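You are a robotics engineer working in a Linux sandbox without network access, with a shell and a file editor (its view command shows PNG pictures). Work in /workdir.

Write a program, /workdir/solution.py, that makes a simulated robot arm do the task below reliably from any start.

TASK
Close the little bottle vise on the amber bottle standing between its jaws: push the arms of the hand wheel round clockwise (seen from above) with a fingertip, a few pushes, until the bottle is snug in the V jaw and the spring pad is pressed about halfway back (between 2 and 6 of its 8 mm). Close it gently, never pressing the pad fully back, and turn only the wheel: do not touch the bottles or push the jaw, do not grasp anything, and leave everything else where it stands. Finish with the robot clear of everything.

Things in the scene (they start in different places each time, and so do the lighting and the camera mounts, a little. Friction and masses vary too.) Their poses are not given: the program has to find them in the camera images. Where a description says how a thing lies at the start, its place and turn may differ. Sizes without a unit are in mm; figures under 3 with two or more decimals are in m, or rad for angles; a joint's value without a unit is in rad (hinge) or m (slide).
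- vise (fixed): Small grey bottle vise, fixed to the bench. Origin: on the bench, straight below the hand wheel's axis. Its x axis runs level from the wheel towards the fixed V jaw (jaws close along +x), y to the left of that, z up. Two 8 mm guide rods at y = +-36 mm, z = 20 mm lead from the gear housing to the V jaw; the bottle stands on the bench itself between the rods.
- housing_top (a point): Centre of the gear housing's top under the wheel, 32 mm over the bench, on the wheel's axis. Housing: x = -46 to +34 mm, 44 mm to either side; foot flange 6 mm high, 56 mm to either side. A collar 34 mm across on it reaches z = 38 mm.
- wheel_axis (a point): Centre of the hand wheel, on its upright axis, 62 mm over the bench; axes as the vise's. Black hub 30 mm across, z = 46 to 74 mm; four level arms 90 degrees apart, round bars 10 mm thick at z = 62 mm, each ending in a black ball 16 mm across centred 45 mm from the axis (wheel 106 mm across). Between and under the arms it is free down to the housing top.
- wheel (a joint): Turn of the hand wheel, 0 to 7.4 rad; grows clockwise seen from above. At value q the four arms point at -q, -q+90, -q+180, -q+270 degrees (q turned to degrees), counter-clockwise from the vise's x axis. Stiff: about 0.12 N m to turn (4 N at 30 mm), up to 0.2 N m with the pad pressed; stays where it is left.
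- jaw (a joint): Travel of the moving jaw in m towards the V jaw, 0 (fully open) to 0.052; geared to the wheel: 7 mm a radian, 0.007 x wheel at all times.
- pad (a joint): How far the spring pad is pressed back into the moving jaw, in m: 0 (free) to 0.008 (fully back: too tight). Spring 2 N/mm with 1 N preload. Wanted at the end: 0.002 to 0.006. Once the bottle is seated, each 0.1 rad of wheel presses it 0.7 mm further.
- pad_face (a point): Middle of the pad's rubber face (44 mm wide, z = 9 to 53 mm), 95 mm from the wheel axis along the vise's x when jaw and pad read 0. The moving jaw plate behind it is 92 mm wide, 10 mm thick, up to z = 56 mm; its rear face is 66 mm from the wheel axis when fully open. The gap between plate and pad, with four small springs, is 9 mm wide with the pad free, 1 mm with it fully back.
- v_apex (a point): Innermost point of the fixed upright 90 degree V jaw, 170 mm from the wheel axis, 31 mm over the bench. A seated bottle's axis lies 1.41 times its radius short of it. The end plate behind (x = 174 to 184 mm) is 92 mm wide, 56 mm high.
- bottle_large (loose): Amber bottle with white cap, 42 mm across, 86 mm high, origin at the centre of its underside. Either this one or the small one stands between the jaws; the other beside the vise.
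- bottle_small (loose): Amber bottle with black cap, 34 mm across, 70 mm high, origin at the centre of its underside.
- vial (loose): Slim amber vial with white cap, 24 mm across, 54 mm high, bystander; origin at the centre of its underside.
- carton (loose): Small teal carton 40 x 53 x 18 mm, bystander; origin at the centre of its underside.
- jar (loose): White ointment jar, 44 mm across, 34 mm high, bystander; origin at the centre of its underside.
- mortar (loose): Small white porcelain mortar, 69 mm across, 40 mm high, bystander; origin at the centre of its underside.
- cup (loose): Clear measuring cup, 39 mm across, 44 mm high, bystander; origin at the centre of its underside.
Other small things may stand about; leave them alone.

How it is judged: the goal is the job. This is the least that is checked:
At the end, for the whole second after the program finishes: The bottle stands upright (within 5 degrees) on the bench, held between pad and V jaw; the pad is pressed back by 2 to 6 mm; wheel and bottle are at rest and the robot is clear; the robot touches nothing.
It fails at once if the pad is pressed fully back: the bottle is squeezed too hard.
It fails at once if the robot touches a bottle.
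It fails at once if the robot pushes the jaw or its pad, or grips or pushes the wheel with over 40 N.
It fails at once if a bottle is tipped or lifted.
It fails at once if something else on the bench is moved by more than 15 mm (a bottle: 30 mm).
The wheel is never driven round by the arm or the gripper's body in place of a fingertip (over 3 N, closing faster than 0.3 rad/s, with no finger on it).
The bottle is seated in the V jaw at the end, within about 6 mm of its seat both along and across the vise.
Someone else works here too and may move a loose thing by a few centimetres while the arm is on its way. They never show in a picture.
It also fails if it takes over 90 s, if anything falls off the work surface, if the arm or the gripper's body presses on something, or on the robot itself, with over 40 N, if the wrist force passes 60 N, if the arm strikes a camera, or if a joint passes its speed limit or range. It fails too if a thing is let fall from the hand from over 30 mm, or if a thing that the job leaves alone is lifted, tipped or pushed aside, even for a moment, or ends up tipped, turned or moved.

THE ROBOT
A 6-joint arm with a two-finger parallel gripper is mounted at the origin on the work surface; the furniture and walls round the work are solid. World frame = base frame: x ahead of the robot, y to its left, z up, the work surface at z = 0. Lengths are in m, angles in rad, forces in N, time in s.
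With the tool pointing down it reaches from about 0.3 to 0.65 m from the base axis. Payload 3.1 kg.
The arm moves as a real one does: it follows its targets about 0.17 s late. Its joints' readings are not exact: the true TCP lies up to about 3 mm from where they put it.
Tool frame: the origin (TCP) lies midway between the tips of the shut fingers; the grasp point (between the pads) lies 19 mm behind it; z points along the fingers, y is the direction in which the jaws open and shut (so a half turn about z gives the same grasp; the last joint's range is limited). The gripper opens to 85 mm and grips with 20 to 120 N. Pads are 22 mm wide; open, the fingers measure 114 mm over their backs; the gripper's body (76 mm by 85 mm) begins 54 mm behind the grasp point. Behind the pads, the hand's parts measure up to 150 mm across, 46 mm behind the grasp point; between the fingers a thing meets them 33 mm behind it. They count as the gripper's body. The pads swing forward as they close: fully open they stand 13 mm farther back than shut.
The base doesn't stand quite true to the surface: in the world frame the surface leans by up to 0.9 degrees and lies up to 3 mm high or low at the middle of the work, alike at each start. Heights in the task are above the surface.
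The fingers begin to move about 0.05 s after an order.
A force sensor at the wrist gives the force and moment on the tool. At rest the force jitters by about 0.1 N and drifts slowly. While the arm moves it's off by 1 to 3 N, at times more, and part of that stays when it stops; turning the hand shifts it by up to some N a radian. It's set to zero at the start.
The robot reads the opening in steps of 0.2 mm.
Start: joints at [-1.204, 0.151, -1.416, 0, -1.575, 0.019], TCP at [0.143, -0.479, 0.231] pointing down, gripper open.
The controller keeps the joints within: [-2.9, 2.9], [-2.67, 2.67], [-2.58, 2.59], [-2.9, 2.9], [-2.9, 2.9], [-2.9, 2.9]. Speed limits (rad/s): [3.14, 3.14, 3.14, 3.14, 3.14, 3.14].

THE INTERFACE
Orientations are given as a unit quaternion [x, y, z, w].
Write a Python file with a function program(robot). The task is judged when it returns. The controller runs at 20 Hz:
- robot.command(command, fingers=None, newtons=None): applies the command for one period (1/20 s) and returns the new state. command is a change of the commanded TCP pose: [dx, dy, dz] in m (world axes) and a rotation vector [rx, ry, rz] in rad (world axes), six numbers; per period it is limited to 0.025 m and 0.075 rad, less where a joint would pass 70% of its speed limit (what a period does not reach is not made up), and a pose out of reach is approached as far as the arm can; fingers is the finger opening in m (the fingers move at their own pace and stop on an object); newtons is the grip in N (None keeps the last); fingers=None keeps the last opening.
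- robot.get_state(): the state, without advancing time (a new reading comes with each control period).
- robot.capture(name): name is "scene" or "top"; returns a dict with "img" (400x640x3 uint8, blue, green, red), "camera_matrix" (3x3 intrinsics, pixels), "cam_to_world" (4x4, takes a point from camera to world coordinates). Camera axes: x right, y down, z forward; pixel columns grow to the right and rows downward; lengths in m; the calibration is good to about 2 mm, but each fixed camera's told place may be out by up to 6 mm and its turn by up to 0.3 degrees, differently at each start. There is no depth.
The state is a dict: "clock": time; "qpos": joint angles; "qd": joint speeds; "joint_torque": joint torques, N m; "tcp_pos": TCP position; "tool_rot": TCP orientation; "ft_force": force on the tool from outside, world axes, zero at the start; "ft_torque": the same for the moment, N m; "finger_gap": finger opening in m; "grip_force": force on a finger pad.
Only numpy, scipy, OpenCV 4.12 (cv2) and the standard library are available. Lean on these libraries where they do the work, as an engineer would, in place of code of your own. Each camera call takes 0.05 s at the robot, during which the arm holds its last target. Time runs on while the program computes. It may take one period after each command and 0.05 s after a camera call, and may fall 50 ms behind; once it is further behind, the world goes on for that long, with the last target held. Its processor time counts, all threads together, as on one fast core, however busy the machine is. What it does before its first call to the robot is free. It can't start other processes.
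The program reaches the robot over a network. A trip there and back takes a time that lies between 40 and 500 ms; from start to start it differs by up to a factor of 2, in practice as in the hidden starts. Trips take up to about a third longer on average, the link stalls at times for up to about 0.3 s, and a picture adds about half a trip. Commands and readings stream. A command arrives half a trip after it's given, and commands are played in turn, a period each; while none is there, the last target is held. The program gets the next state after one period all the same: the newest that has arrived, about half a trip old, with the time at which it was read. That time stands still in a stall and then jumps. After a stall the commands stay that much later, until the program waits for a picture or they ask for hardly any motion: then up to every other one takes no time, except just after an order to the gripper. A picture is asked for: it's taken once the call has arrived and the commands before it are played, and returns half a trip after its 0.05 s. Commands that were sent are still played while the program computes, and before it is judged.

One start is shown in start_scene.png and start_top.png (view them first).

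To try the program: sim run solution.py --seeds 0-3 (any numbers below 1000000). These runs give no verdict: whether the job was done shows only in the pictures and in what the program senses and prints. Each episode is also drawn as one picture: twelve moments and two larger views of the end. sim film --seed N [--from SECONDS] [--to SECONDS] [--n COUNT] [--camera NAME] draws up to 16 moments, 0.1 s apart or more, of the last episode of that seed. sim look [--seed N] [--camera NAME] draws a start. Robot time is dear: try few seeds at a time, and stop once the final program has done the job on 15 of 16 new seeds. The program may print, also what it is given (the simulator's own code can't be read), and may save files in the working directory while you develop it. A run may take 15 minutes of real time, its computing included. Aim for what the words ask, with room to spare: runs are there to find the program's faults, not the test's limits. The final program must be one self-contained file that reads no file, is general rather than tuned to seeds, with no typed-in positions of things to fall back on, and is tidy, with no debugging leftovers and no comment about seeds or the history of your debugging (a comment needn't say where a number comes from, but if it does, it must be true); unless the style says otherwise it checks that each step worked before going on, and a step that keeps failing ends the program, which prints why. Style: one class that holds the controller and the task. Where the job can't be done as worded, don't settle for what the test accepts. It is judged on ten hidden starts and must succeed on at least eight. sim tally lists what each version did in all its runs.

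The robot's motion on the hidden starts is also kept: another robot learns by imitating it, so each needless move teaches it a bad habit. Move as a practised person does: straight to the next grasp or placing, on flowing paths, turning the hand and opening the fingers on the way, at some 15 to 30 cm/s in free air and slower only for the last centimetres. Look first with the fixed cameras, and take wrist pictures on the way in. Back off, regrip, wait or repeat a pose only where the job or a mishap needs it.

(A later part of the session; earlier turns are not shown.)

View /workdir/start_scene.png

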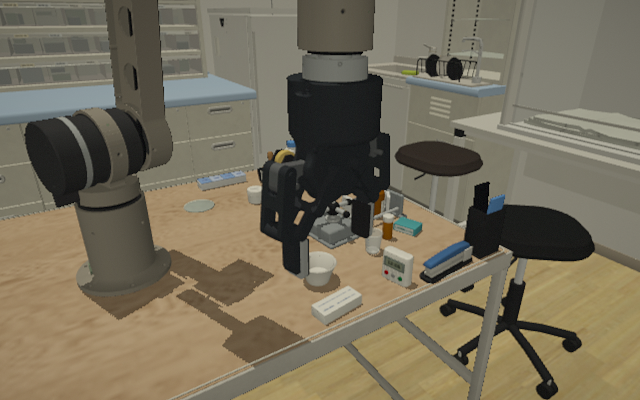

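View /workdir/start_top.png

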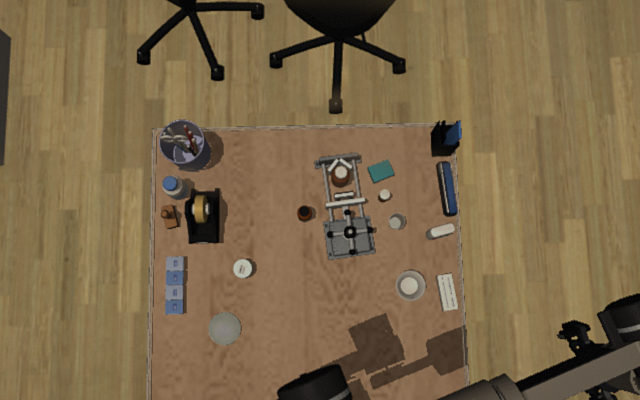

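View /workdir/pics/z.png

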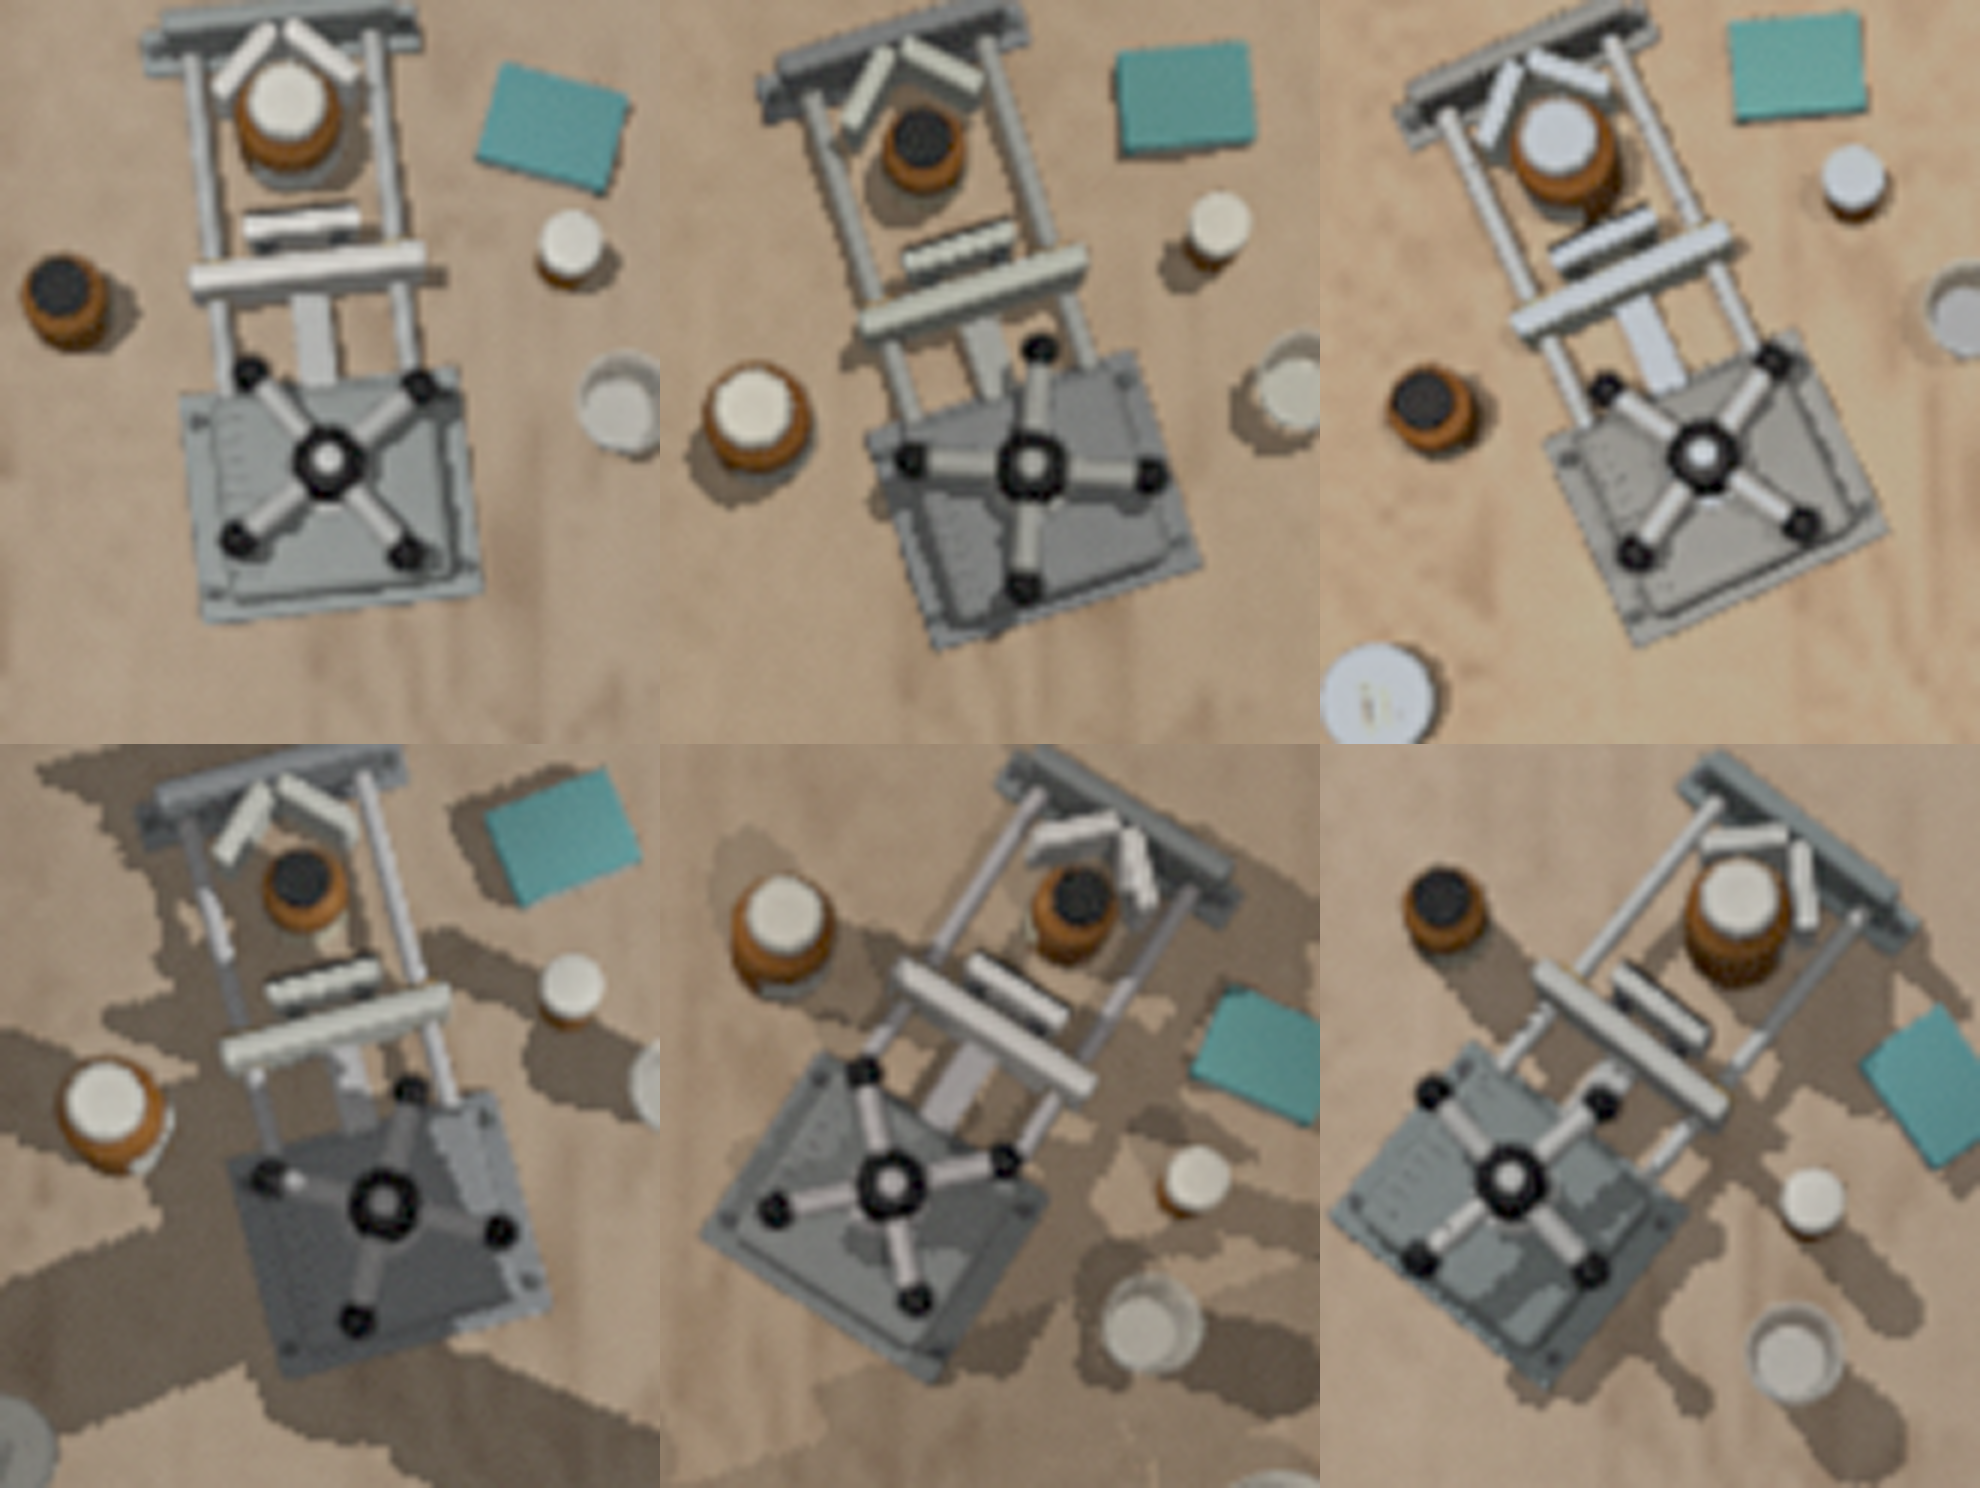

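```bash
cd /workdir; cat > vis.py <<'E'
import numpy as np, cv2
from scipy.optimize import minimize
from scipy.ndimage import map_coordinates
MM=1e-3; QUARTER=np.pi/2
WHEEL_Z=62*MM; BALL_AT=45*MM
def project(shot,p):
    T=shot['cam_to_world']; c=(p-T[:3,3])@T[:3,:3]@shot['camera_matrix'].T
    return c[...,:2]/c[...,2:]
def sample(im,uv):
    return map_coordinates(im,[uv[...,1],uv[...,0]],order=1,mode='nearest')
def place(p,centre,yaw):
    c,s=np.cos(yaw),np.sin(yaw)
    return p@np.array([[c,s,0],[-s,c,0],[0,0,1]])+centre
def ring(r,z,n=12,x=0.):
    a=np.arange(n)*2*np.pi/n
    return np.c_[x+r*np.cos(a),r*np.sin(a),np.full(n,z)]
def logim(a): return np.log(a.astype(np.float32)+10)
def polish(f,x0,step):
    x0=np.array(x0,float); step=np.array(step,float); n=len(x0)
    r=minimize(lambda u:-f(x0+u*step),np.zeros(n),method='Nelder-Mead',options=dict(initial_simplex=np.vstack([np.zeros(n),np.eye(n)]),xatol=0.03,fatol=1e-3))
    return x0+r.x*step,-r.fun
def find_wheel(shot):
    g=logim(cv2.cvtColor(shot['img'],cv2.COLOR_BGR2GRAY))
    X,Y=np.meshgrid(np.arange(0.2,0.7,2*MM),np.arange(-0.4,0.4,2*MM))
    P=np.dstack([X,Y,np.full_like(X,WHEEL_Z)])
    uv=project(shot,P).astype(np.float32)
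    flat=cv2.remap(g,uv,None,cv2.INTER_LINEAR,borderMode=cv2.BORDER_REPLICATE)
    k=np.arange(-27,28)*2*MM; z=k[None]+1j*k[:,None]
    best=(-1,)
    for ph in np.arange(12)*QUARTER/12:
        t=(abs(z)<15*MM)&(abs(z)>6*MM)
        for i in range(4): t|=abs(z-BALL_AT*np.exp(1j*(ph+i*QUARTER)))<8*MM
        r=cv2.matchTemplate(flat,cv2.GaussianBlur(-t.astype(np.float32),(0,0),0.8),cv2.TM_CCOEFF_NORMED)
        _,v,_,(i,j)=cv2.minMaxLoc(r)
        if v>best[0]: best=(v,P[j+27,i+27],ph)
    v,p,ph=best
    ins=np.vstack([place(ring(5.5*MM,WHEEL_Z,x=BALL_AT),0,i*QUARTER) for i in range(4)]+[ring(12*MM,70*MM,24)])
    out=np.vstack([place(ring(10.5*MM,WHEEL_Z,x=BALL_AT),0,i*QUARTER) for i in range(4)]+[ring(18*MM,WHEEL_Z,24)])
    both=np.stack([ins,out])
    def f(x):
        a,b=sample(g,project(shot,place(both,[x[0],x[1],0],x[2])))
        return np.tanh(b-a).mean()
    x,s=polish(f,[p[0],p[1],ph],[MM,MM,0.04])
    return np.array([x[0],x[1],0]),x[2],v,s
def ridge(a,b,half,n):
    a,b=np.array(a)*MM,np.array(b)*MM
    p=np.linspace(a,b,n); d=np.cross(b-a,[0,0,1]); d*=half*MM/np.linalg.norm(d)
    return np.stack([p,p+d,p-d])
FRAME=np.concatenate([ridge((100,s*36,22),(165,s*36,22),7,10) for s in(1,-1)]+[ridge((40,s*36,22),(60,s*36,22),7,4) for s in(1,-1)]+[ridge((168,s*6,54),(154,s*20,54),6,5) for s in(1,-1)],1)
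PLATE=ridge((71,-42,56),(71,42,56),8,22)
def find_vise(shot,centre,phase):
    b=logim(shot['img'][...,0])
    def sc(p):
        m,l,r=np.moveaxis(sample(b,project(shot,p)),-2,0)
        return (np.tanh(2*(m-l))+np.tanh(2*(m-r))).mean(-1)/2 - abs(np.tanh(2*(m-l))-np.tanh(2*(m-r))).mean(-1)/4
    J=np.arange(0,0.053,2*MM); plates=PLATE[None]+J[:,None,None,None]*np.array([1,0,0])
    Y=np.radians(np.arange(-180,180,1.5))
    fs=sc(np.stack([place(FRAME,centre,y) for y in Y]))
    top=np.argsort(-fs)[:12]
    S=np.array([fs[i]+sc(place(plates,centre,Y[i])) for i in top])
    i,j=np.unravel_index(S.argmax(),S.shape)
    x,s=polish(lambda x:sc(place(FRAME,centre,x[0]))+sc(place(PLATE+[x[1],0,0],centre,x[0])),[Y[top[i]],J[j]],[0.015,MM])
    yaw,jaw=x
    q=jaw/0.007; q2=q+((yaw-phase-q+QUARTER/2)%QUARTER-QUARTER/2)
    return yaw,jaw,q2,s,np.sort(fs)[::-1][[0,12]]
def find_bottle(shot,centre,yaw,q):
    im=shot['img'].astype(np.float32); g=logim(im.mean(2)); amber=logim(im[...,2])-logim(im[...,0])
    X,Y=np.meshgrid(np.arange(0.105+0.007*q,0.152,2*MM),np.arange(-0.016,0.017,2*MM))
    P=np.c_[X.ravel(),Y.ravel(),0*X.ravel()][:,None]
    ref=np.median(sample(g,project(shot,place(PLATE[0]+[0.007*q,0,0],centre,yaw))))
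    res=[]
    for r,h,sg in((21*MM,86*MM,1),(17*MM,70*MM,-1)):
        at=lambda pts:project(shot,place(P+pts,centre,yaw))
        cap=np.vstack([ring(.25*r,h,4),ring(.5*r,h,8)])
        c=np.tanh(2*sg*(sample(g,at(cap))-ref+0.6)).mean(1)
        n=np.tanh(4*(0.3-sample(amber,at(cap)))).mean(1)
        a=np.tanh(4*(sample(amber,at(ring(.87*r,.6*h,16)))-0.7)).mean(1)
        s=c+n+a; i=s.argmax(); res.append((s[i],c[i],n[i],a[i],P[i,0,0]*1e3,P[i,0,1]*1e3))
    return np.array(res)
if __name__=='__main__':
    import pickle,glob,time
    d=pickle.load(open(sorted(glob.glob('data/g_*'))[0],'rb'))['top']
    np.set_printoptions(precision=2,suppress=True,linewidth=200)
    for s in range(24):
        sh=dict(d,img=cv2.imread('looks/top_%d.png'%s)); t=time.process_time()
        c,ph,v,sc=find_wheel(sh); yaw,jaw,q,s2,fs=find_vise(sh,c,ph); b=find_bottle(sh,c,yaw,q)
        print(s,c[:2],'%.2f %.2f yaw %.1f q %.2f dq %.2f s %.2f'%(v,sc,np.degrees(yaw),q,jaw/.007-q,s2),fs,b[0],b[1],'%.2f'%(time.process_time()-t))
E
python3 vis.py
```

```text
0 [0.41 0.  ] 0.80 0.84 yaw 5.4 q 0.97 dq -0.26 s 1.74 [0.7  0.02] [  1.83   0.81   0.68   0.34 135.79   0.  ] [  0.19   0.85  -0.31  -0.35 111.79 -10.  ] 0.07
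1 [ 0.44 -0.02] 0.77 0.82 yaw 16.2 q 0.37 dq -0.14 s 1.64 [0.68 0.01] [ -0.37  -0.22   0.69  -0.84 151.56 -14.  ] [  2.21   0.98   0.71   0.52 133.56   2.  ] 0.06
2 [ 0.41 -0.04] 0.67 0.81 yaw -15.0 q 0.71 dq -0.36 s 1.62 [0.67 0.  ] [ -0.13  -0.08   0.81  -0.86 151.99 -16.  ] [  2.1    0.98   0.7    0.42 131.99   0.  ] 0.07
3 [ 0.46 -0.1 ] 0.80 0.85 yaw 9.5 q 0.10 dq -0.26 s 1.55 [0.59 0.01] [  1.89   0.88   0.72   0.29 129.72   2.  ] [  0.28  -0.36   0.37   0.27 125.72   4.  ] 0.07
4 [ 0.42 -0.06] 0.87 0.87 yaw -18.3 q 0.73 dq -0.25 s 1.46 [0.54 0.01] [  2.05   0.82   0.86   0.37 132.1    2.  ] [  0.44  -0.16   0.31   0.28 124.1    2.  ] 0.07
5 [ 0.45 -0.02] 0.76 0.83 yaw -6.3 q 0.06 dq -0.36 s 1.54 [0.56 0.01] [  2.09   0.84   0.88   0.37 129.4    0.  ] [  0.46  -0.55   0.76   0.25 125.4    0.  ] 0.07
6 [0.46 0.09] 0.76 0.69 yaw -6.8 q 1.18 dq -0.33 s 1.53 [0.52 0.01] [ -0.17   0.06   0.65  -0.88 151.25  -4.  ] [  1.32   0.87   0.5   -0.04 133.25   2.  ] 0.07
7 [0.46 0.06] 0.86 0.84 yaw 3.9 q 0.35 dq -0.07 s 1.54 [0.48 0.02] [ -0.22  -0.22   0.83  -0.82 151.48  16.  ] [  2.16   0.99   0.83   0.34 135.48  -2.  ] 0.07
8 [0.39 0.06] 0.83 0.85 yaw 23.9 q 1.04 dq -0.39 s 1.76 [0.81 0.  ] [  2.11   0.83   0.9    0.39 130.31   0.  ] [  0.39  -0.52   0.72   0.2  126.31  -2.  ] 0.07
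9 [ 0.39 -0.13] 0.73 0.83 yaw 14.0 q 0.85 dq -0.43 s 1.61 [0.62 0.01] [ -0.15  -0.07   0.76  -0.84 144.94 -16.  ] [  2.22   0.98   0.77   0.47 132.94   2.  ] 0.06
10 [ 0.42 -0.01] 0.77 0.68 yaw 2.2 q 0.62 dq -0.43 s 1.52 [0.47 0.01] [  1.61   0.88   0.6    0.14 127.31   2.  ] [ -0.17  -0.82   0.6    0.05 125.31   2.  ] 0.05
11 [0.41 0.05] 0.72 0.84 yaw -39.7 q 0.18 dq -0.22 s 1.69 [0.66 0.01] [  1.86   0.87   0.66   0.33 136.24   0.  ] [  0.22   0.09  -0.02   0.16 128.24  -8.  ] 0.05
12 [0.41 0.01] 0.85 0.87 yaw -5.0 q 0.41 dq -0.43 s 1.55 [ 0.56 -0.  ] [ -0.12  -0.07   0.79  -0.85 149.87  14.  ] [  2.08   0.98   0.71   0.39 127.87   2.  ] 0.05
13 [ 0.43 -0.04] 0.83 0.74 yaw -31.0 q 0.09 dq 0.02 s 1.68 [0.64 0.01] [  1.54   0.69   0.68   0.18 139.6    2.  ] [ -0.1   -0.63   0.7   -0.17 135.6   -2.  ] 0.05
14 [0.4  0.05] 0.81 0.82 yaw 8.7 q 0.76 dq -0.32 s 1.56 [0.59 0.01] [ -0.1   -0.06   0.8   -0.84 150.34  16.  ] [  2.22   0.99   0.8    0.44 130.34   2.  ] 0.07
15 [ 0.45 -0.01] 0.73 0.67 yaw -42.2 q 0.67 dq -0.13 s 1.57 [0.66 0.  ] [  1.62   0.74   0.75   0.12 133.72   2.  ] [  0.03   0.79  -0.26  -0.5  109.72 -10.  ] 0.07
16 [0.41 0.03] 0.76 0.82 yaw -20.4 q 0.75 dq -0.43 s 1.51 [0.47 0.01] [ -0.2   -0.2    0.83  -0.83 148.22  16.  ] [  2.2    0.98   0.75   0.47 126.22   2.  ] 0.08
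17 [ 0.42 -0.04] 0.76 0.67 yaw -1.7 q 0.26 dq -0.19 s 1.62 [0.65 0.02] [ -0.53  -0.23   0.5   -0.8  150.79 -14.  ] [  1.34   0.94   0.25   0.15 132.79   0.  ] 0.07
18 [0.41 0.  ] 0.87 0.85 yaw -37.5 q 1.15 dq -0.42 s 1.48 [0.54 0.01] [  0.03   0.34   0.56  -0.87 151.06   2.  ] [  2.1    0.98   0.7    0.42 129.06   0.  ] 0.08
19 [ 0.44 -0.03] 0.80 0.76 yaw -33.3 q 0.36 dq -0.31 s 1.54 [0.56 0.  ] [ -0.15  -0.1    0.79  -0.84 145.53  16.  ] [  2.09   0.98   0.74   0.37 131.53   2.  ] 0.08
20 [0.41 0.02] 0.72 0.76 yaw 13.5 q 0.48 dq -0.40 s 1.55 [0.73 0.01] [ -0.03   0.23   0.59  -0.85 150.37  12.  ] [  2.14   0.98   0.8    0.36 128.37   0.  ] 0.07
21 [ 0.42 -0.02] 0.67 0.64 yaw -45.8 q 0.75 dq -0.37 s 1.40 [0.35 0.  ] [  1.68   0.88   0.83  -0.03 134.27   0.  ] [ -0.12  -0.89   0.83  -0.06 136.27  -2.  ] 0.07
22 [ 0.41 -0.12] 0.85 0.87 yaw 6.8 q 0.55 dq -0.42 s 1.59 [0.5 0. ] [  0.02   0.04   0.81  -0.83 144.83 -16.  ] [  2.24   0.98   0.76   0.5  132.83   2.  ] 0.07
23 [ 0.43 -0.04] 0.71 0.81 yaw -33.6 q 0.79 dq -0.41 s 1.54 [0.5 0. ] [ -0.06   0.1    0.59  -0.75 150.51  -2.  ] [  2.11   0.98   0.73   0.4  130.51  -2.  ] 0.08
```

```bash
cd /workdir; python3 - <<'E'
src=open('vis.py').read().split("if __name__")[0]
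src+='''
import pickle,time,os
from scipy.spatial.transform import Rotation as R
def program(robot):
    log=[];pics=[]
    def cap(n,tag):
        s=robot.capture(n); pics.append((tag,n,s,robot.get_state(),cur.copy())); return s
    st=robot.get_state(); M=R.from_quat(st['tool_rot']).as_matrix()
    cur=np.r_[st['tcp_pos'],np.arctan2(M[1,0],M[0,0])]
    sh=cap('top','start'); cap('scene','start')
    c,ph,v,sc=find_wheel(sh); yaw,jaw,q,s2,fs=find_vise(sh,c,ph); b=find_bottle(sh,c,yaw,q)
    r=(21,17)[b[:,0].argmax()]; goal=(170-2.4142*r-95+4)/7
    print(c,np.degrees(yaw),q,r,goal)
    def go(wps):
        nonlocal cur
        P=[cur];T=[0]
        for p,v in wps:
            d=p-P[-1]; T.append(T[-1]+max(np.linalg.norm(d[:3])/v,abs(d[3])/1.3,1e-3)); P.append(p)
        P=np.array(P); w=np.hanning(9)[1:-1]; w/=w.sum()
        t=np.arange(-6,T[-1]/.05+7.5)*.05
        X=np.array([np.convolve(np.interp(t,T,P[:,i]),w,'valid') for i in range(4)]).T
        for x in X[1:]:
            d=x-cur; s=robot.command([*d[:3],0,0,d[3]],fingers=0.0,newtons=30); cur=x; log.append((cur.copy(),s))
    def wait(n):
        for i in range(n): s=robot.command([0]*6); log.append((cur.copy(),s))
    end=yaw-goal; end+=QUARTER*np.round((yaw+3*np.pi/4-end)/QUARTER)
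    n=int(np.ceil((goal-q-0.95)/QUARTER))
    a0=end+goal-q-(n-1)*QUARTER
    off=np.pi*np.round((cur[3]-a0)/np.pi)
    def pose(a,rad,tan,z,h=None):
        p=c[:2]+rad*np.array([np.cos(a),np.sin(a)])+tan*np.array([-np.sin(a),np.cos(a)])
        return np.r_[p,z,(a if h is None else h)+off]
    for k in range(n):
        a=a0 if k==0 else end+QUARTER
        if k==0:
            go([(pose(a+np.pi/4,.048,0,.14,a),.28),(pose(a+np.pi/4,.048,0,.09,a),.15)]); wait(8); cap('scene','hover');cap('top','hover')
            w=[]
        else: w=[(pose(end,.04,.022,.062),.08),(pose(end,.04,.025,.086,end+.2),.12),(pose(a,.04,0,.088,a-.4),.12),(pose(a+np.pi/4,.046,0,.086,a),.12)]
        w+=[(pose(a+np.pi/4,.046,0,.051,a),.08),(pose(a,.04,.0155,.051),.05)]
        w+=[(pose(x,.04,.0155,.051),.055) for x in np.linspace(a,end+(0.1 if k==n-1 else 0),16)[1:]]
        go(w); cap('scene','early%d'%k); wait(8); cap('scene','end%d'%k); cap('top','end%d'%k)
    go([(pose(end,.04,.025,.06),.08),(pose(end,.04,.025,.11),.15)]); 
    go([(cur+[-.07,0,.04,0],.2)]); wait(5); cap('top','r1'); cap('scene','r1')
    go([(cur+[0,-.16,0,0],.2)]); wait(5); sh=cap('top','r2'); cap('scene','r2')
    pickle.dump((log,pics,dict(c=c,yaw=yaw,q=q,goal=goal,end=end,r=r,n=n)),open('/workdir/data/s_%d_%d.pkl'%(c[0]*1e4,c[1]*1e4),'wb'))
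'''
open('survey.py','w').write(src)
E
sim run survey.py --seeds 0-1; ls data pics
```

```text
seed 0: ran (19.46 s, 0.05 s of it while the program computed)
  peaks (forces smoothed over 0.04 s; joint_speed as a share of its limit): {'wrist_N': 11.22, 'joint_speed': 0.43}
  printed:
    [0.44442032 0.01909834 0.        ] 6.5196260388459635 0.9678196963038037 21 4.043114285714286
seed 1: ran (24.27 s)
  peaks (forces smoothed over 0.04 s; joint_speed as a share of its limit): {'wrist_N': 6.21, 'joint_speed': 0.52}
  printed:
    [ 0.4433244  -0.01932222  0.        ] 16.245341587739844 0.36823548971850906 17 5.422657142857141
seed 0 drawn, picture: /workdir/pics/film_4_0.png
seed 1 drawn, picture: /workdir/pics/film_4_1.png
2 run
data:
g_1799214281723_879.pkl
g_1799214281880_878.pkl
s_4433_-193.pkl
s_4444_190.pkl

pics:
film_4_0.png
film_4_1.png
look_1.png
look_10.png
look_11.png
look_12.png
look_13.png
look_14.png
look_15.png
look_16.png
look_17.png
look_18.png
look_19.png
look_2.png
look_20.png
look_21.png
look_22.png
look_23.png
look_24.png
look_25.png
look_3.png
look_4.png
look_5.png
look_6.png
look_7.png
look_8.png
look_9.png
z.png
```

View /workdir/pics/film_4_0.png

```bash
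cd /workdir; cat > show.py <<'E'
import pickle,sys,cv2,numpy as np
from vis import *
rows=[]
for f in sys.argv[1:]:
    log,pics,m=pickle.load(open(f,'rb'))
    for cam,tags,z in(('scene',['hover','end0','end1','r1'],4),('top',['end1','end%d'%(m['n']-1),'r1','r2'],4)):
        ims=[]
        for t in tags:
            sh=[p[2] for p in pics if p[0]==t and p[1]==cam][0]
            u,v=project(sh,m['c']+[0.02,0,.062]).astype(int)
            ims.append(cv2.resize((255*(sh['img'][v-60:v+50,u-60:u+60]/255)**.65).astype(np.uint8),None,fx=z,fy=z,interpolation=cv2.INTER_CUBIC))
        rows.append(np.hstack(ims))
cv2.imwrite('pics/z.png',np.vstack(rows))
E
python3 show.py data/s_4444_190.pkl data/s_4433_-193.pkl
```

View /workdir/pics/z.png

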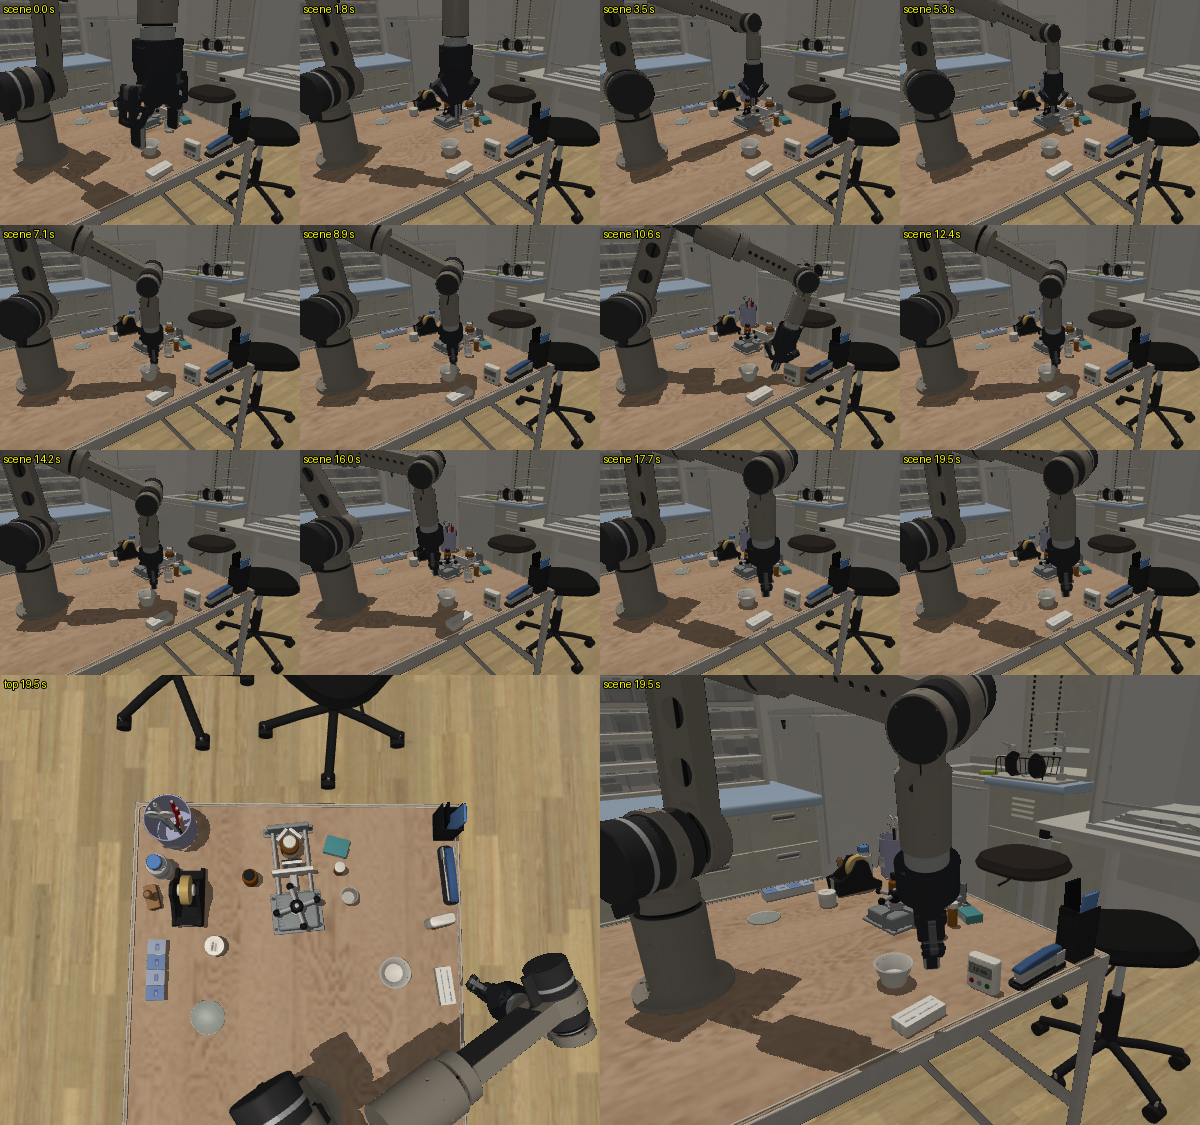

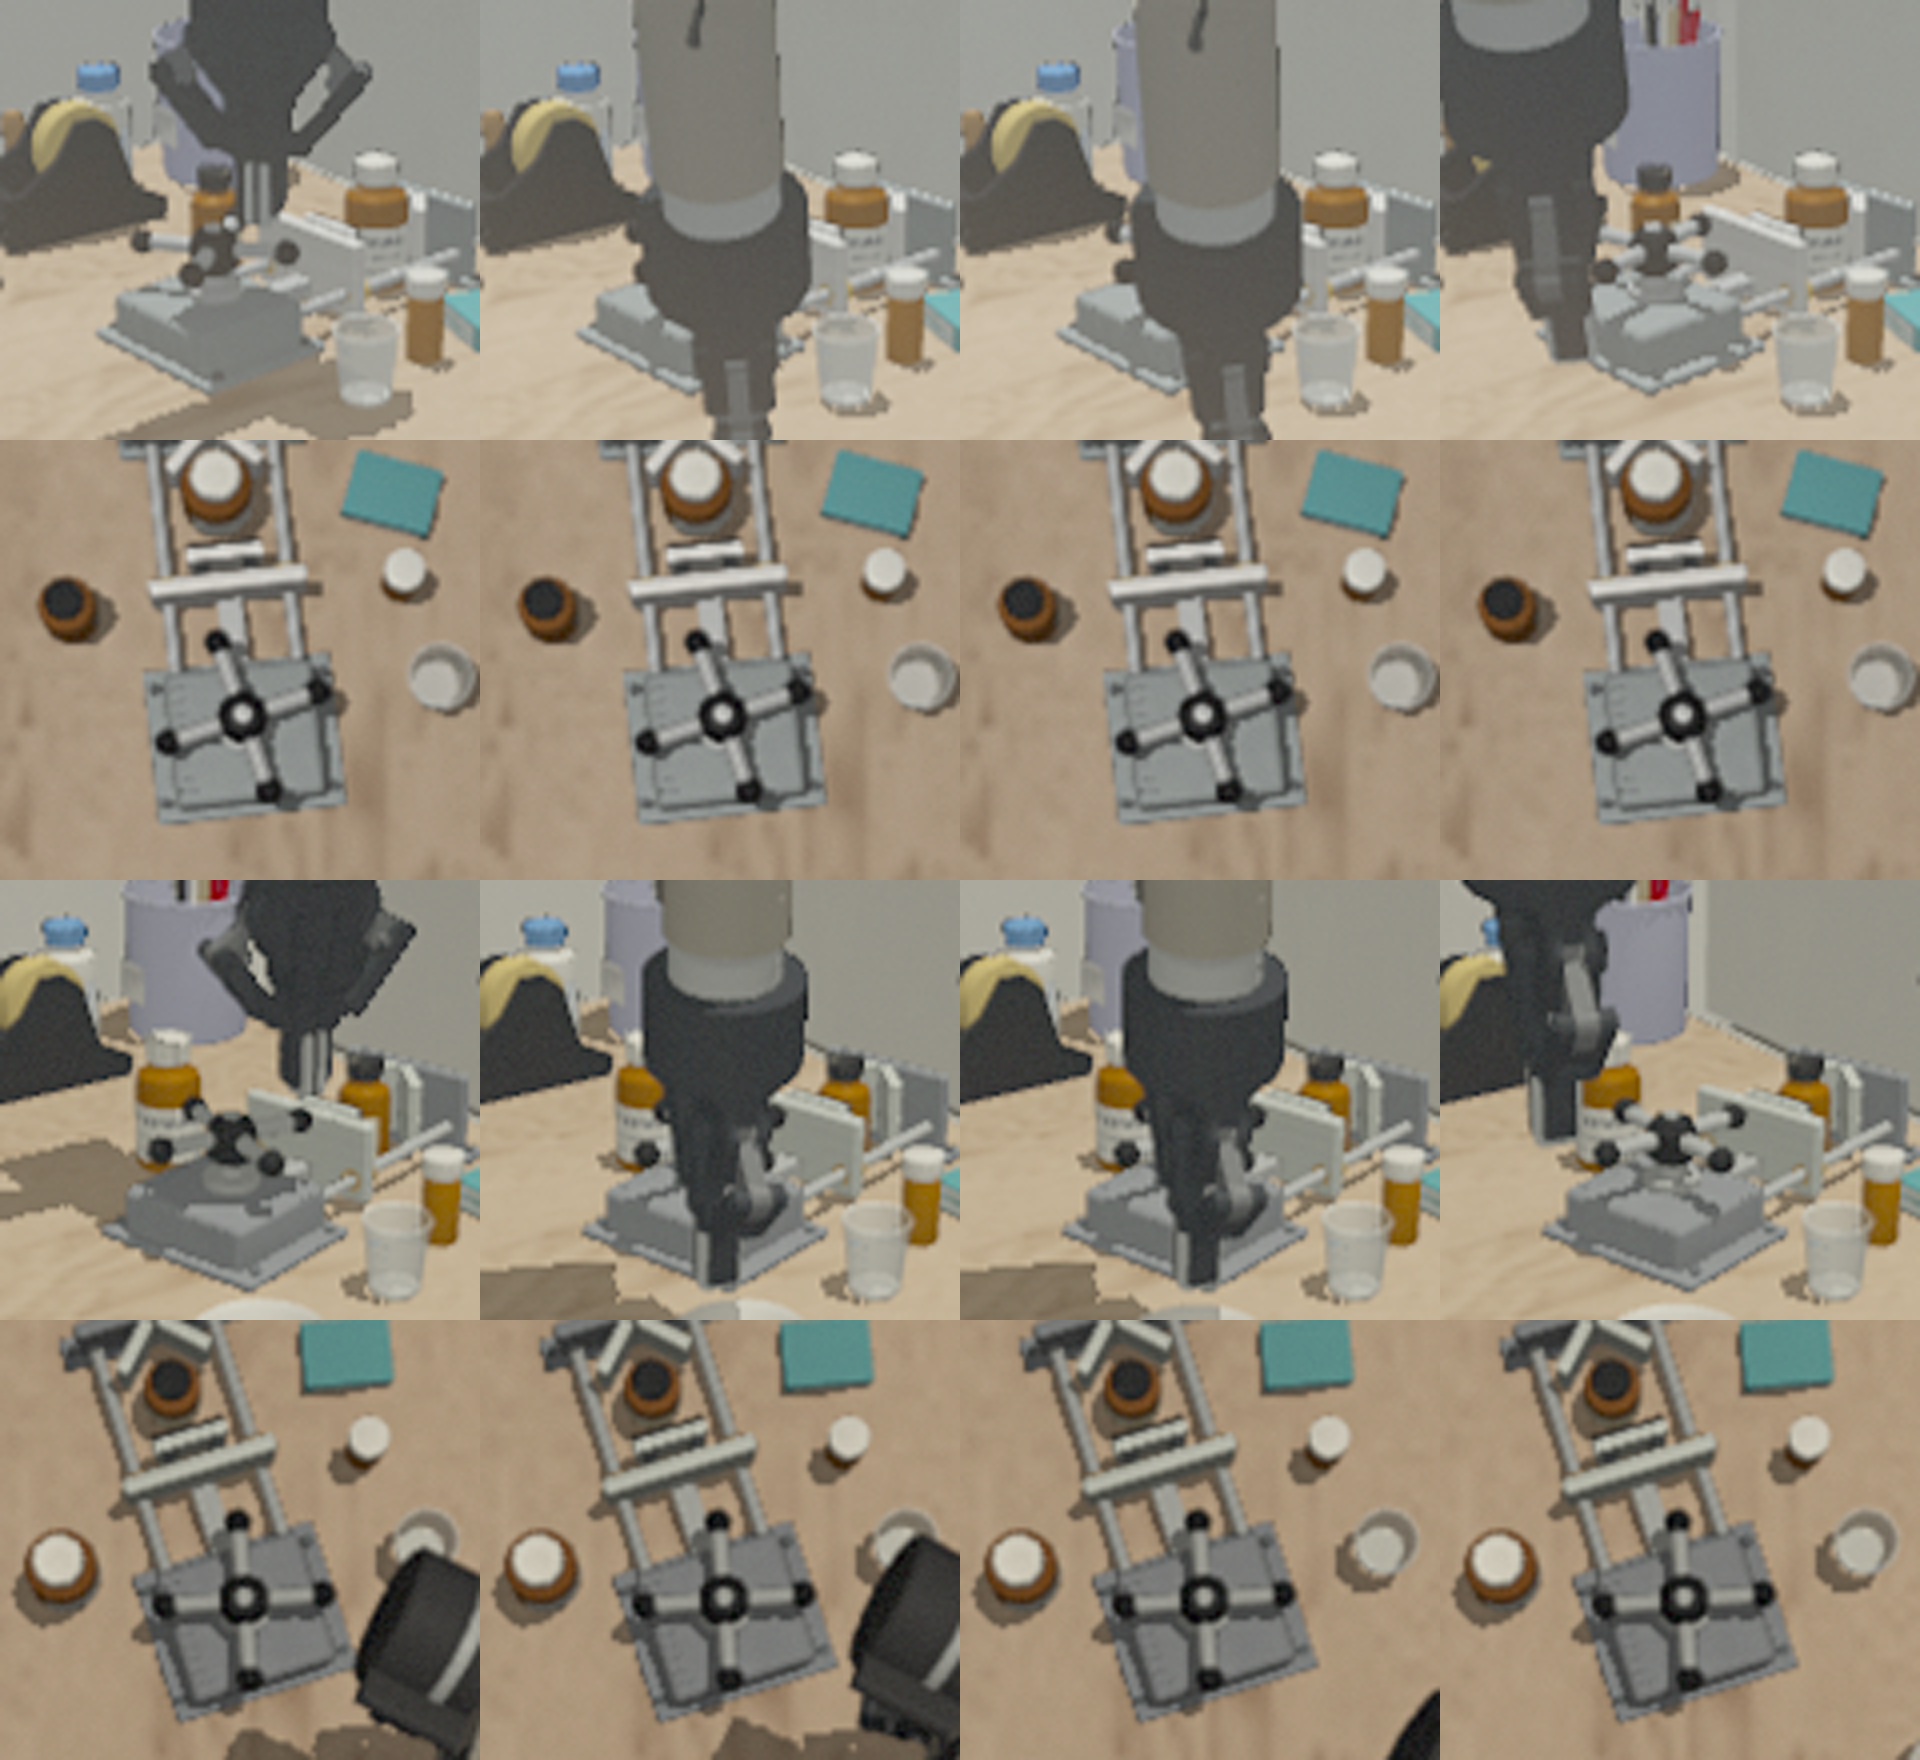

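```bash
cd /workdir; cat > lg.py <<'E'
import pickle,sys,numpy as np
from scipy.spatial.transform import Rotation as R
np.set_printoptions(precision=3,suppress=True,linewidth=220)
log,pics,m=pickle.load(open(sys.argv[1],'rb')); print(m)
for c,s in log[::int(sys.argv[2])][:int(sys.argv[3])]:
    M=R.from_quat(s['tool_rot']).as_matrix()
    print('%.2f'%s['clock'],c,s['tcp_pos'],'%.3f'%np.arctan2(M[1,0],M[0,0]),M[:2,2],s['qpos'],s['ft_force'].round(1),s['finger_gap'],round(s['grip_force'],1))
E
python3 lg.py data/s_4444_190.pkl 3 50
```

```text
{'c': array([0.444, 0.019, 0.   ]), 'yaw': np.float64(0.11378894037661778), 'q': np.float64(0.9678196963038037), 'goal': 4.043114285714286, 'end': np.float64(2.353859961841918), 'r': 21, 'n': 2}
0.69 [ 0.144 -0.478  0.229 -1.281] [ 0.144 -0.479  0.229] -1.280 [0.001 0.004] [-1.203  0.153 -1.419  0.002 -1.573  0.019] [-0.1 -0.   0. ] 0.08536 0.0
0.81 [ 0.153 -0.465  0.226 -1.315] [ 0.144 -0.478  0.229] -1.280 [0.001 0.004] [-1.203  0.153 -1.419  0.002 -1.573  0.019] [ 0.  -0.1  0. ] 0.08536 0.0
0.99 [ 0.175 -0.432  0.22  -1.397] [ 0.144 -0.478  0.229] -1.280 [0.001 0.004] [-1.203  0.153 -1.419  0.002 -1.573  0.02 ] [-0.1  0.1 -0.1] 0.07663 0.0
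1.12 [ 0.197 -0.398  0.213 -1.485] [ 0.146 -0.474  0.229] -1.295 [0.    0.004] [-1.197  0.143 -1.431  0.002 -1.571  0.042] [-1.2 -0.2  0.1] 0.058976 0.0
1.29 [ 0.22  -0.363  0.206 -1.573] [ 0.163 -0.45   0.224] -1.359 [0.    0.003] [-1.145  0.084 -1.504  0.002 -1.556  0.157] [-1.8 -1.1 -0.1] 0.032203999999999997 0.0
1.42 [ 0.243 -0.329  0.199 -1.661] [ 0.181 -0.423  0.219] -1.425 [0.    0.003] [-1.086  0.026 -1.575  0.002 -1.543  0.283] [-0.7 -0.3 -1.8] 0.012222 0.0
1.60 [ 0.266 -0.294  0.192 -1.749] [ 0.208 -0.382  0.211] -1.531 [0.    0.003] [-0.985 -0.055 -1.673  0.002 -1.526  0.489] [0.5 1.2 0.9] 0.0 0.0
1.73 [ 0.289 -0.26   0.186 -1.837] [ 0.229 -0.351  0.205] -1.608 [-0.     0.003] [-0.903 -0.106 -1.735  0.002 -1.515  0.647] [2.  1.1 0.1] 0.0 0.0
1.88 [ 0.312 -0.225  0.179 -1.925] [ 0.252 -0.317  0.198] -1.697 [-0.     0.002] [-0.806 -0.153 -1.792  0.002 -1.504  0.834] [ 1.5 -0.7 -0.6] 0.0 0.0
2.02 [ 0.334 -0.19   0.172 -2.013] [ 0.272 -0.286  0.192] -1.775 [-0.     0.002] [-0.715 -0.185 -1.834  0.001 -1.494  1.003] [ 1.1 -0.9  0.2] 0.0 0.0
2.18 [ 0.357 -0.156  0.165 -2.101] [ 0.297 -0.248  0.185] -1.869 [-0.001  0.002] [-0.598 -0.208 -1.871  0.002 -1.481  1.215] [-0.6 -0.2 -1. ] 0.0 0.0
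2.33 [ 0.38  -0.121  0.158 -2.189] [ 0.319 -0.215  0.178] -1.956 [-0.001  0.002] [-0.494 -0.214 -1.891  0.002 -1.467  1.405] [1.7 1.5 0.3] 0.0 0.0
2.48 [ 0.403 -0.087  0.151 -2.278] [ 0.34  -0.183  0.173] -2.039 [0.002 0.001] [-0.395 -0.21  -1.898  0.002 -1.451  1.588] [ 0.1  0.1 -0. ] 0.0 0.0
2.60 [ 0.425 -0.052  0.144 -2.365] [ 0.358 -0.154  0.166] -2.113 [-0.     0.002] [-0.308 -0.192 -1.898  0.002 -1.436  1.747] [ 0.4 -2.5 -0.6] 0.0 0.0
2.79 [ 0.44  -0.031  0.132 -2.419] [ 0.387 -0.11   0.157] -2.225 [-0.001  0.002] [-0.182 -0.145 -1.876  0.002 -1.411  1.986] [ 2.2 -0.8 -1.8] 0.0 0.0
2.94 [ 0.441 -0.029  0.11  -2.425] [ 0.41  -0.075  0.151] -2.313 [-0.001  0.002] [-0.091 -0.093 -1.845  0.002 -1.392  2.164] [ 2.9 -0.1 -0.5] 0.0 0.0
3.08 [ 0.441 -0.029  0.093 -2.425] [ 0.428 -0.047  0.142] -2.379 [-0.001  0.002] [-0.021 -0.043 -1.816  0.002 -1.369  2.301] [3.1 1.  1.6] 0.0 0.0
3.23 [ 0.441 -0.029  0.09  -2.425] [ 0.438 -0.033  0.127] -2.414 [0.002 0.002] [ 0.012 -0.006 -1.815  0.002 -1.332  2.369] [ 2.7 -1.7  0.1] 0.0 0.0
3.38 [ 0.441 -0.029  0.09  -2.425] [ 0.44  -0.03   0.107] -2.424 [0.001 0.001] [ 0.019  0.017 -1.836  0.001 -1.288  2.385] [ 1.4 -1.7 -1. ] 0.0 0.0
3.51 [ 0.441 -0.029  0.09  -2.425] [ 0.44  -0.03   0.097] -2.426 [-0.     0.001] [ 0.019  0.028 -1.848  0.001 -1.266  2.388] [ 2.1 -1.  -1. ] 0.0 0.0
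3.68 [ 0.441 -0.029  0.09  -2.425] [ 0.44  -0.03   0.093] -2.427 [0. 0.] [ 0.019  0.032 -1.853  0.    -1.256  2.389] [ 1.6 -1.5 -0. ] 0.0 0.0
4.50 [ 0.441 -0.029  0.088 -2.425] [ 0.44  -0.029  0.092] -2.425 [ 0. -0.] [ 0.02   0.033 -1.854 -0.    -1.254  2.389] [ 1.7 -1.4  0. ] 0.0 0.0
4.67 [ 0.441 -0.028  0.078 -2.425] [ 0.44  -0.029  0.092] -2.425 [-0. -0.] [ 0.02   0.033 -1.854 -0.    -1.254  2.389] [ 1.5 -1.5 -0. ] 0.0 0.0
4.82 [ 0.441 -0.028  0.066 -2.425] [ 0.441 -0.029  0.091] -2.425 [ 0. -0.] [ 0.02   0.035 -1.856 -0.    -1.251  2.389] [ 1.6 -1.6  0.1] 0.0 0.0
4.95 [ 0.441 -0.027  0.055 -2.425] [ 0.44  -0.029  0.085] -2.425 [ 0. -0.] [ 0.021  0.041 -1.863 -0.    -1.238  2.389] [ 1.9 -1.4  0.1] 0.0 0.0
5.13 [ 0.436 -0.024  0.051 -2.425] [ 0.441 -0.028  0.073] -2.425 [-0. -0.] [ 0.022  0.055 -1.877 -0.    -1.211  2.391] [ 0.4 -1.9 -1.2] 0.0 0.0
5.28 [ 0.429 -0.021  0.051 -2.427] [ 0.44  -0.028  0.063] -2.425 [-0. -0.] [ 0.024  0.066 -1.889 -0.    -1.187  2.392] [ 1.8 -2.4 -0.3] 0.0 0.0
5.42 [ 0.423 -0.018  0.051 -2.494] [ 0.437 -0.026  0.055] -2.425 [-0.002 -0.   ] [ 0.028  0.069 -1.906 -0.    -1.17   2.396] [ 1.6 -1.3 -0.8] 0.0 0.0
5.58 [ 0.416 -0.013  0.051 -2.668] [ 0.431 -0.023  0.053] -2.427 [-0.003 -0.   ] [ 0.035  0.054 -1.927 -0.    -1.164  2.405] [ 1.4 -1.5  0.5] 0.0 0.0
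5.72 [ 0.41  -0.007  0.051 -2.861] [ 0.425 -0.02   0.053] -2.464 [-0.001 -0.   ] [ 0.043  0.032 -1.949 -0.    -1.162  2.45 ] [ 2.7 -2.7  0.7] -0.0 0.2
5.87 [ 0.406  0.     0.051 -3.053] [ 0.419 -0.016  0.053] -2.575 [ 0.    -0.001] [ 0.053  0.011 -1.97  -0.001 -1.161  2.571] [ 4.1 -5.7 -1.5] -0.0 1.1
6.03 [ 0.403  0.008  0.051 -3.246] [ 0.413 -0.012  0.053] -2.744 [ 0.    -0.001] [ 0.065 -0.009 -1.989 -0.001 -1.161  2.753] [ 2.5 -1.7 -0.3] -0.0 1.0
6.17 [ 0.402  0.016  0.051 -3.438] [ 0.409 -0.021  0.053] -2.906 [0.001 0.022] [ 0.026 -0.02  -1.999  0.024 -1.161  2.865] [ 0.5 -2.1  2.3] 0.0 0.0
6.33 [ 0.402  0.024  0.051 -3.63 ] [ 0.403 -0.05   0.05 ] -3.066 [0.01 0.07] [-0.085 -0.027 -2.008  0.077 -1.158  2.893] [-0.2 -4.   2. ] 0.0 0.0
6.46 [ 0.404  0.032  0.051 -3.817] [ 0.396 -0.075  0.046] 3.093 [0.03 0.11] [-0.184 -0.034 -2.022  0.126 -1.147  2.896] [ 1.5 -3.4 -0.9] 0.0 0.0
6.62 [ 0.405  0.036  0.051 -3.92 ] [ 0.383 -0.108  0.037] 2.926 [0.075 0.156] [-0.318 -0.047 -2.053  0.192 -1.12   2.896] [ 0.8 -3.5  0.4] 0.0 0.0
6.78 [ 0.405  0.037  0.051 -3.929] [ 0.37  -0.135  0.027] 2.767 [0.131 0.186] [-0.439 -0.061 -2.093  0.257 -1.083  2.896] [ 0.5 -4.9 -0.8] 0.0 0.0
7.30 [ 0.405  0.037  0.051 -3.929] [ 0.354 -0.161  0.014] 2.588 [0.206 0.201] [-0.566 -0.078 -2.146  0.333 -1.03   2.896] [ 1.3 -3.3  0.8] -0.0 0.4
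7.45 [ 0.405  0.037  0.051 -3.929] [ 0.354 -0.161  0.014] 2.585 [0.207 0.201] [-0.568 -0.078 -2.146  0.334 -1.03   2.896] [ 1.6 -2.8  1.8] -0.0 0.8
8.31 [ 0.405  0.036  0.051 -3.929] [ 0.354 -0.162  0.014] 2.583 [0.208 0.201] [-0.57  -0.079 -2.146  0.334 -1.03   2.896] [ 1.8 -2.9  1.8] -0.0 0.8
8.43 [ 0.404  0.035  0.055 -3.928] [ 0.354 -0.162  0.014] 2.583 [0.208 0.201] [-0.57  -0.079 -2.146  0.334 -1.03   2.896] [ 1.8 -2.9  1.7] -0.0 0.8
8.61 [ 0.4    0.032  0.067 -3.876] [ 0.354 -0.162  0.014] 2.583 [0.208 0.201] [-0.571 -0.079 -2.146  0.334 -1.03   2.896] [ 1.7 -3.4  1. ] -0.0 0.6
8.73 [ 0.399  0.029  0.082 -3.733] [ 0.352 -0.162  0.015] 2.582 [0.207 0.202] [-0.573 -0.082 -2.147  0.334 -1.035  2.896] [ 2.  -3.3 -0.2] -0.0 0.2
8.91 [ 0.402  0.023  0.086 -3.549] [ 0.348 -0.163  0.024] 2.590 [0.197 0.212] [-0.584 -0.092 -2.135  0.331 -1.073  2.888] [ 0.7 -4.4 -0.4] -0.0 0.1
9.06 [ 0.405  0.015  0.087 -3.354] [ 0.348 -0.167  0.038] 2.691 [0.179 0.228] [-0.596 -0.086 -2.094  0.324 -1.134  2.792] [-0.6 -4.4  0.6] 0.0 0.0
9.20 [ 0.409  0.007  0.087 -3.159] [ 0.349 -0.172  0.047] 2.840 [0.146 0.248] [-0.603 -0.045 -2.034  0.314 -1.192  2.651] [ 1.3 -4.5 -0.6] 0.0 0.0
9.35 [ 0.412 -0.001  0.088 -2.964] [ 0.351 -0.18   0.05 ] 3.025 [0.098 0.27 ] [-0.607  0.024 -1.96   0.297 -1.248  2.477] [ 1.9 -3.  -0.3] 0.0 0.0
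9.45 [ 0.418 -0.009  0.088 -2.769] [ 0.353 -0.186  0.051] -3.132 [0.063 0.28 ] [-0.606  0.073 -1.91   0.281 -1.282  2.362] [ 1.6 -2.6  1.2] 0.0 0.0
9.63 [ 0.429 -0.017  0.087 -2.574] [ 0.357 -0.195  0.051] -2.895 [-0.005  0.286] [-0.595  0.156 -1.822  0.243 -1.34   2.157] [ 3.5 -3.4  0.6] 0.0 0.0
9.79 [ 0.441 -0.025  0.084 -2.409] [ 0.362 -0.204  0.052] -2.689 [-0.063  0.279] [-0.577  0.221 -1.752  0.204 -1.384  1.986] [ 0.7 -1.3  0.2] 0.0 0.0
```

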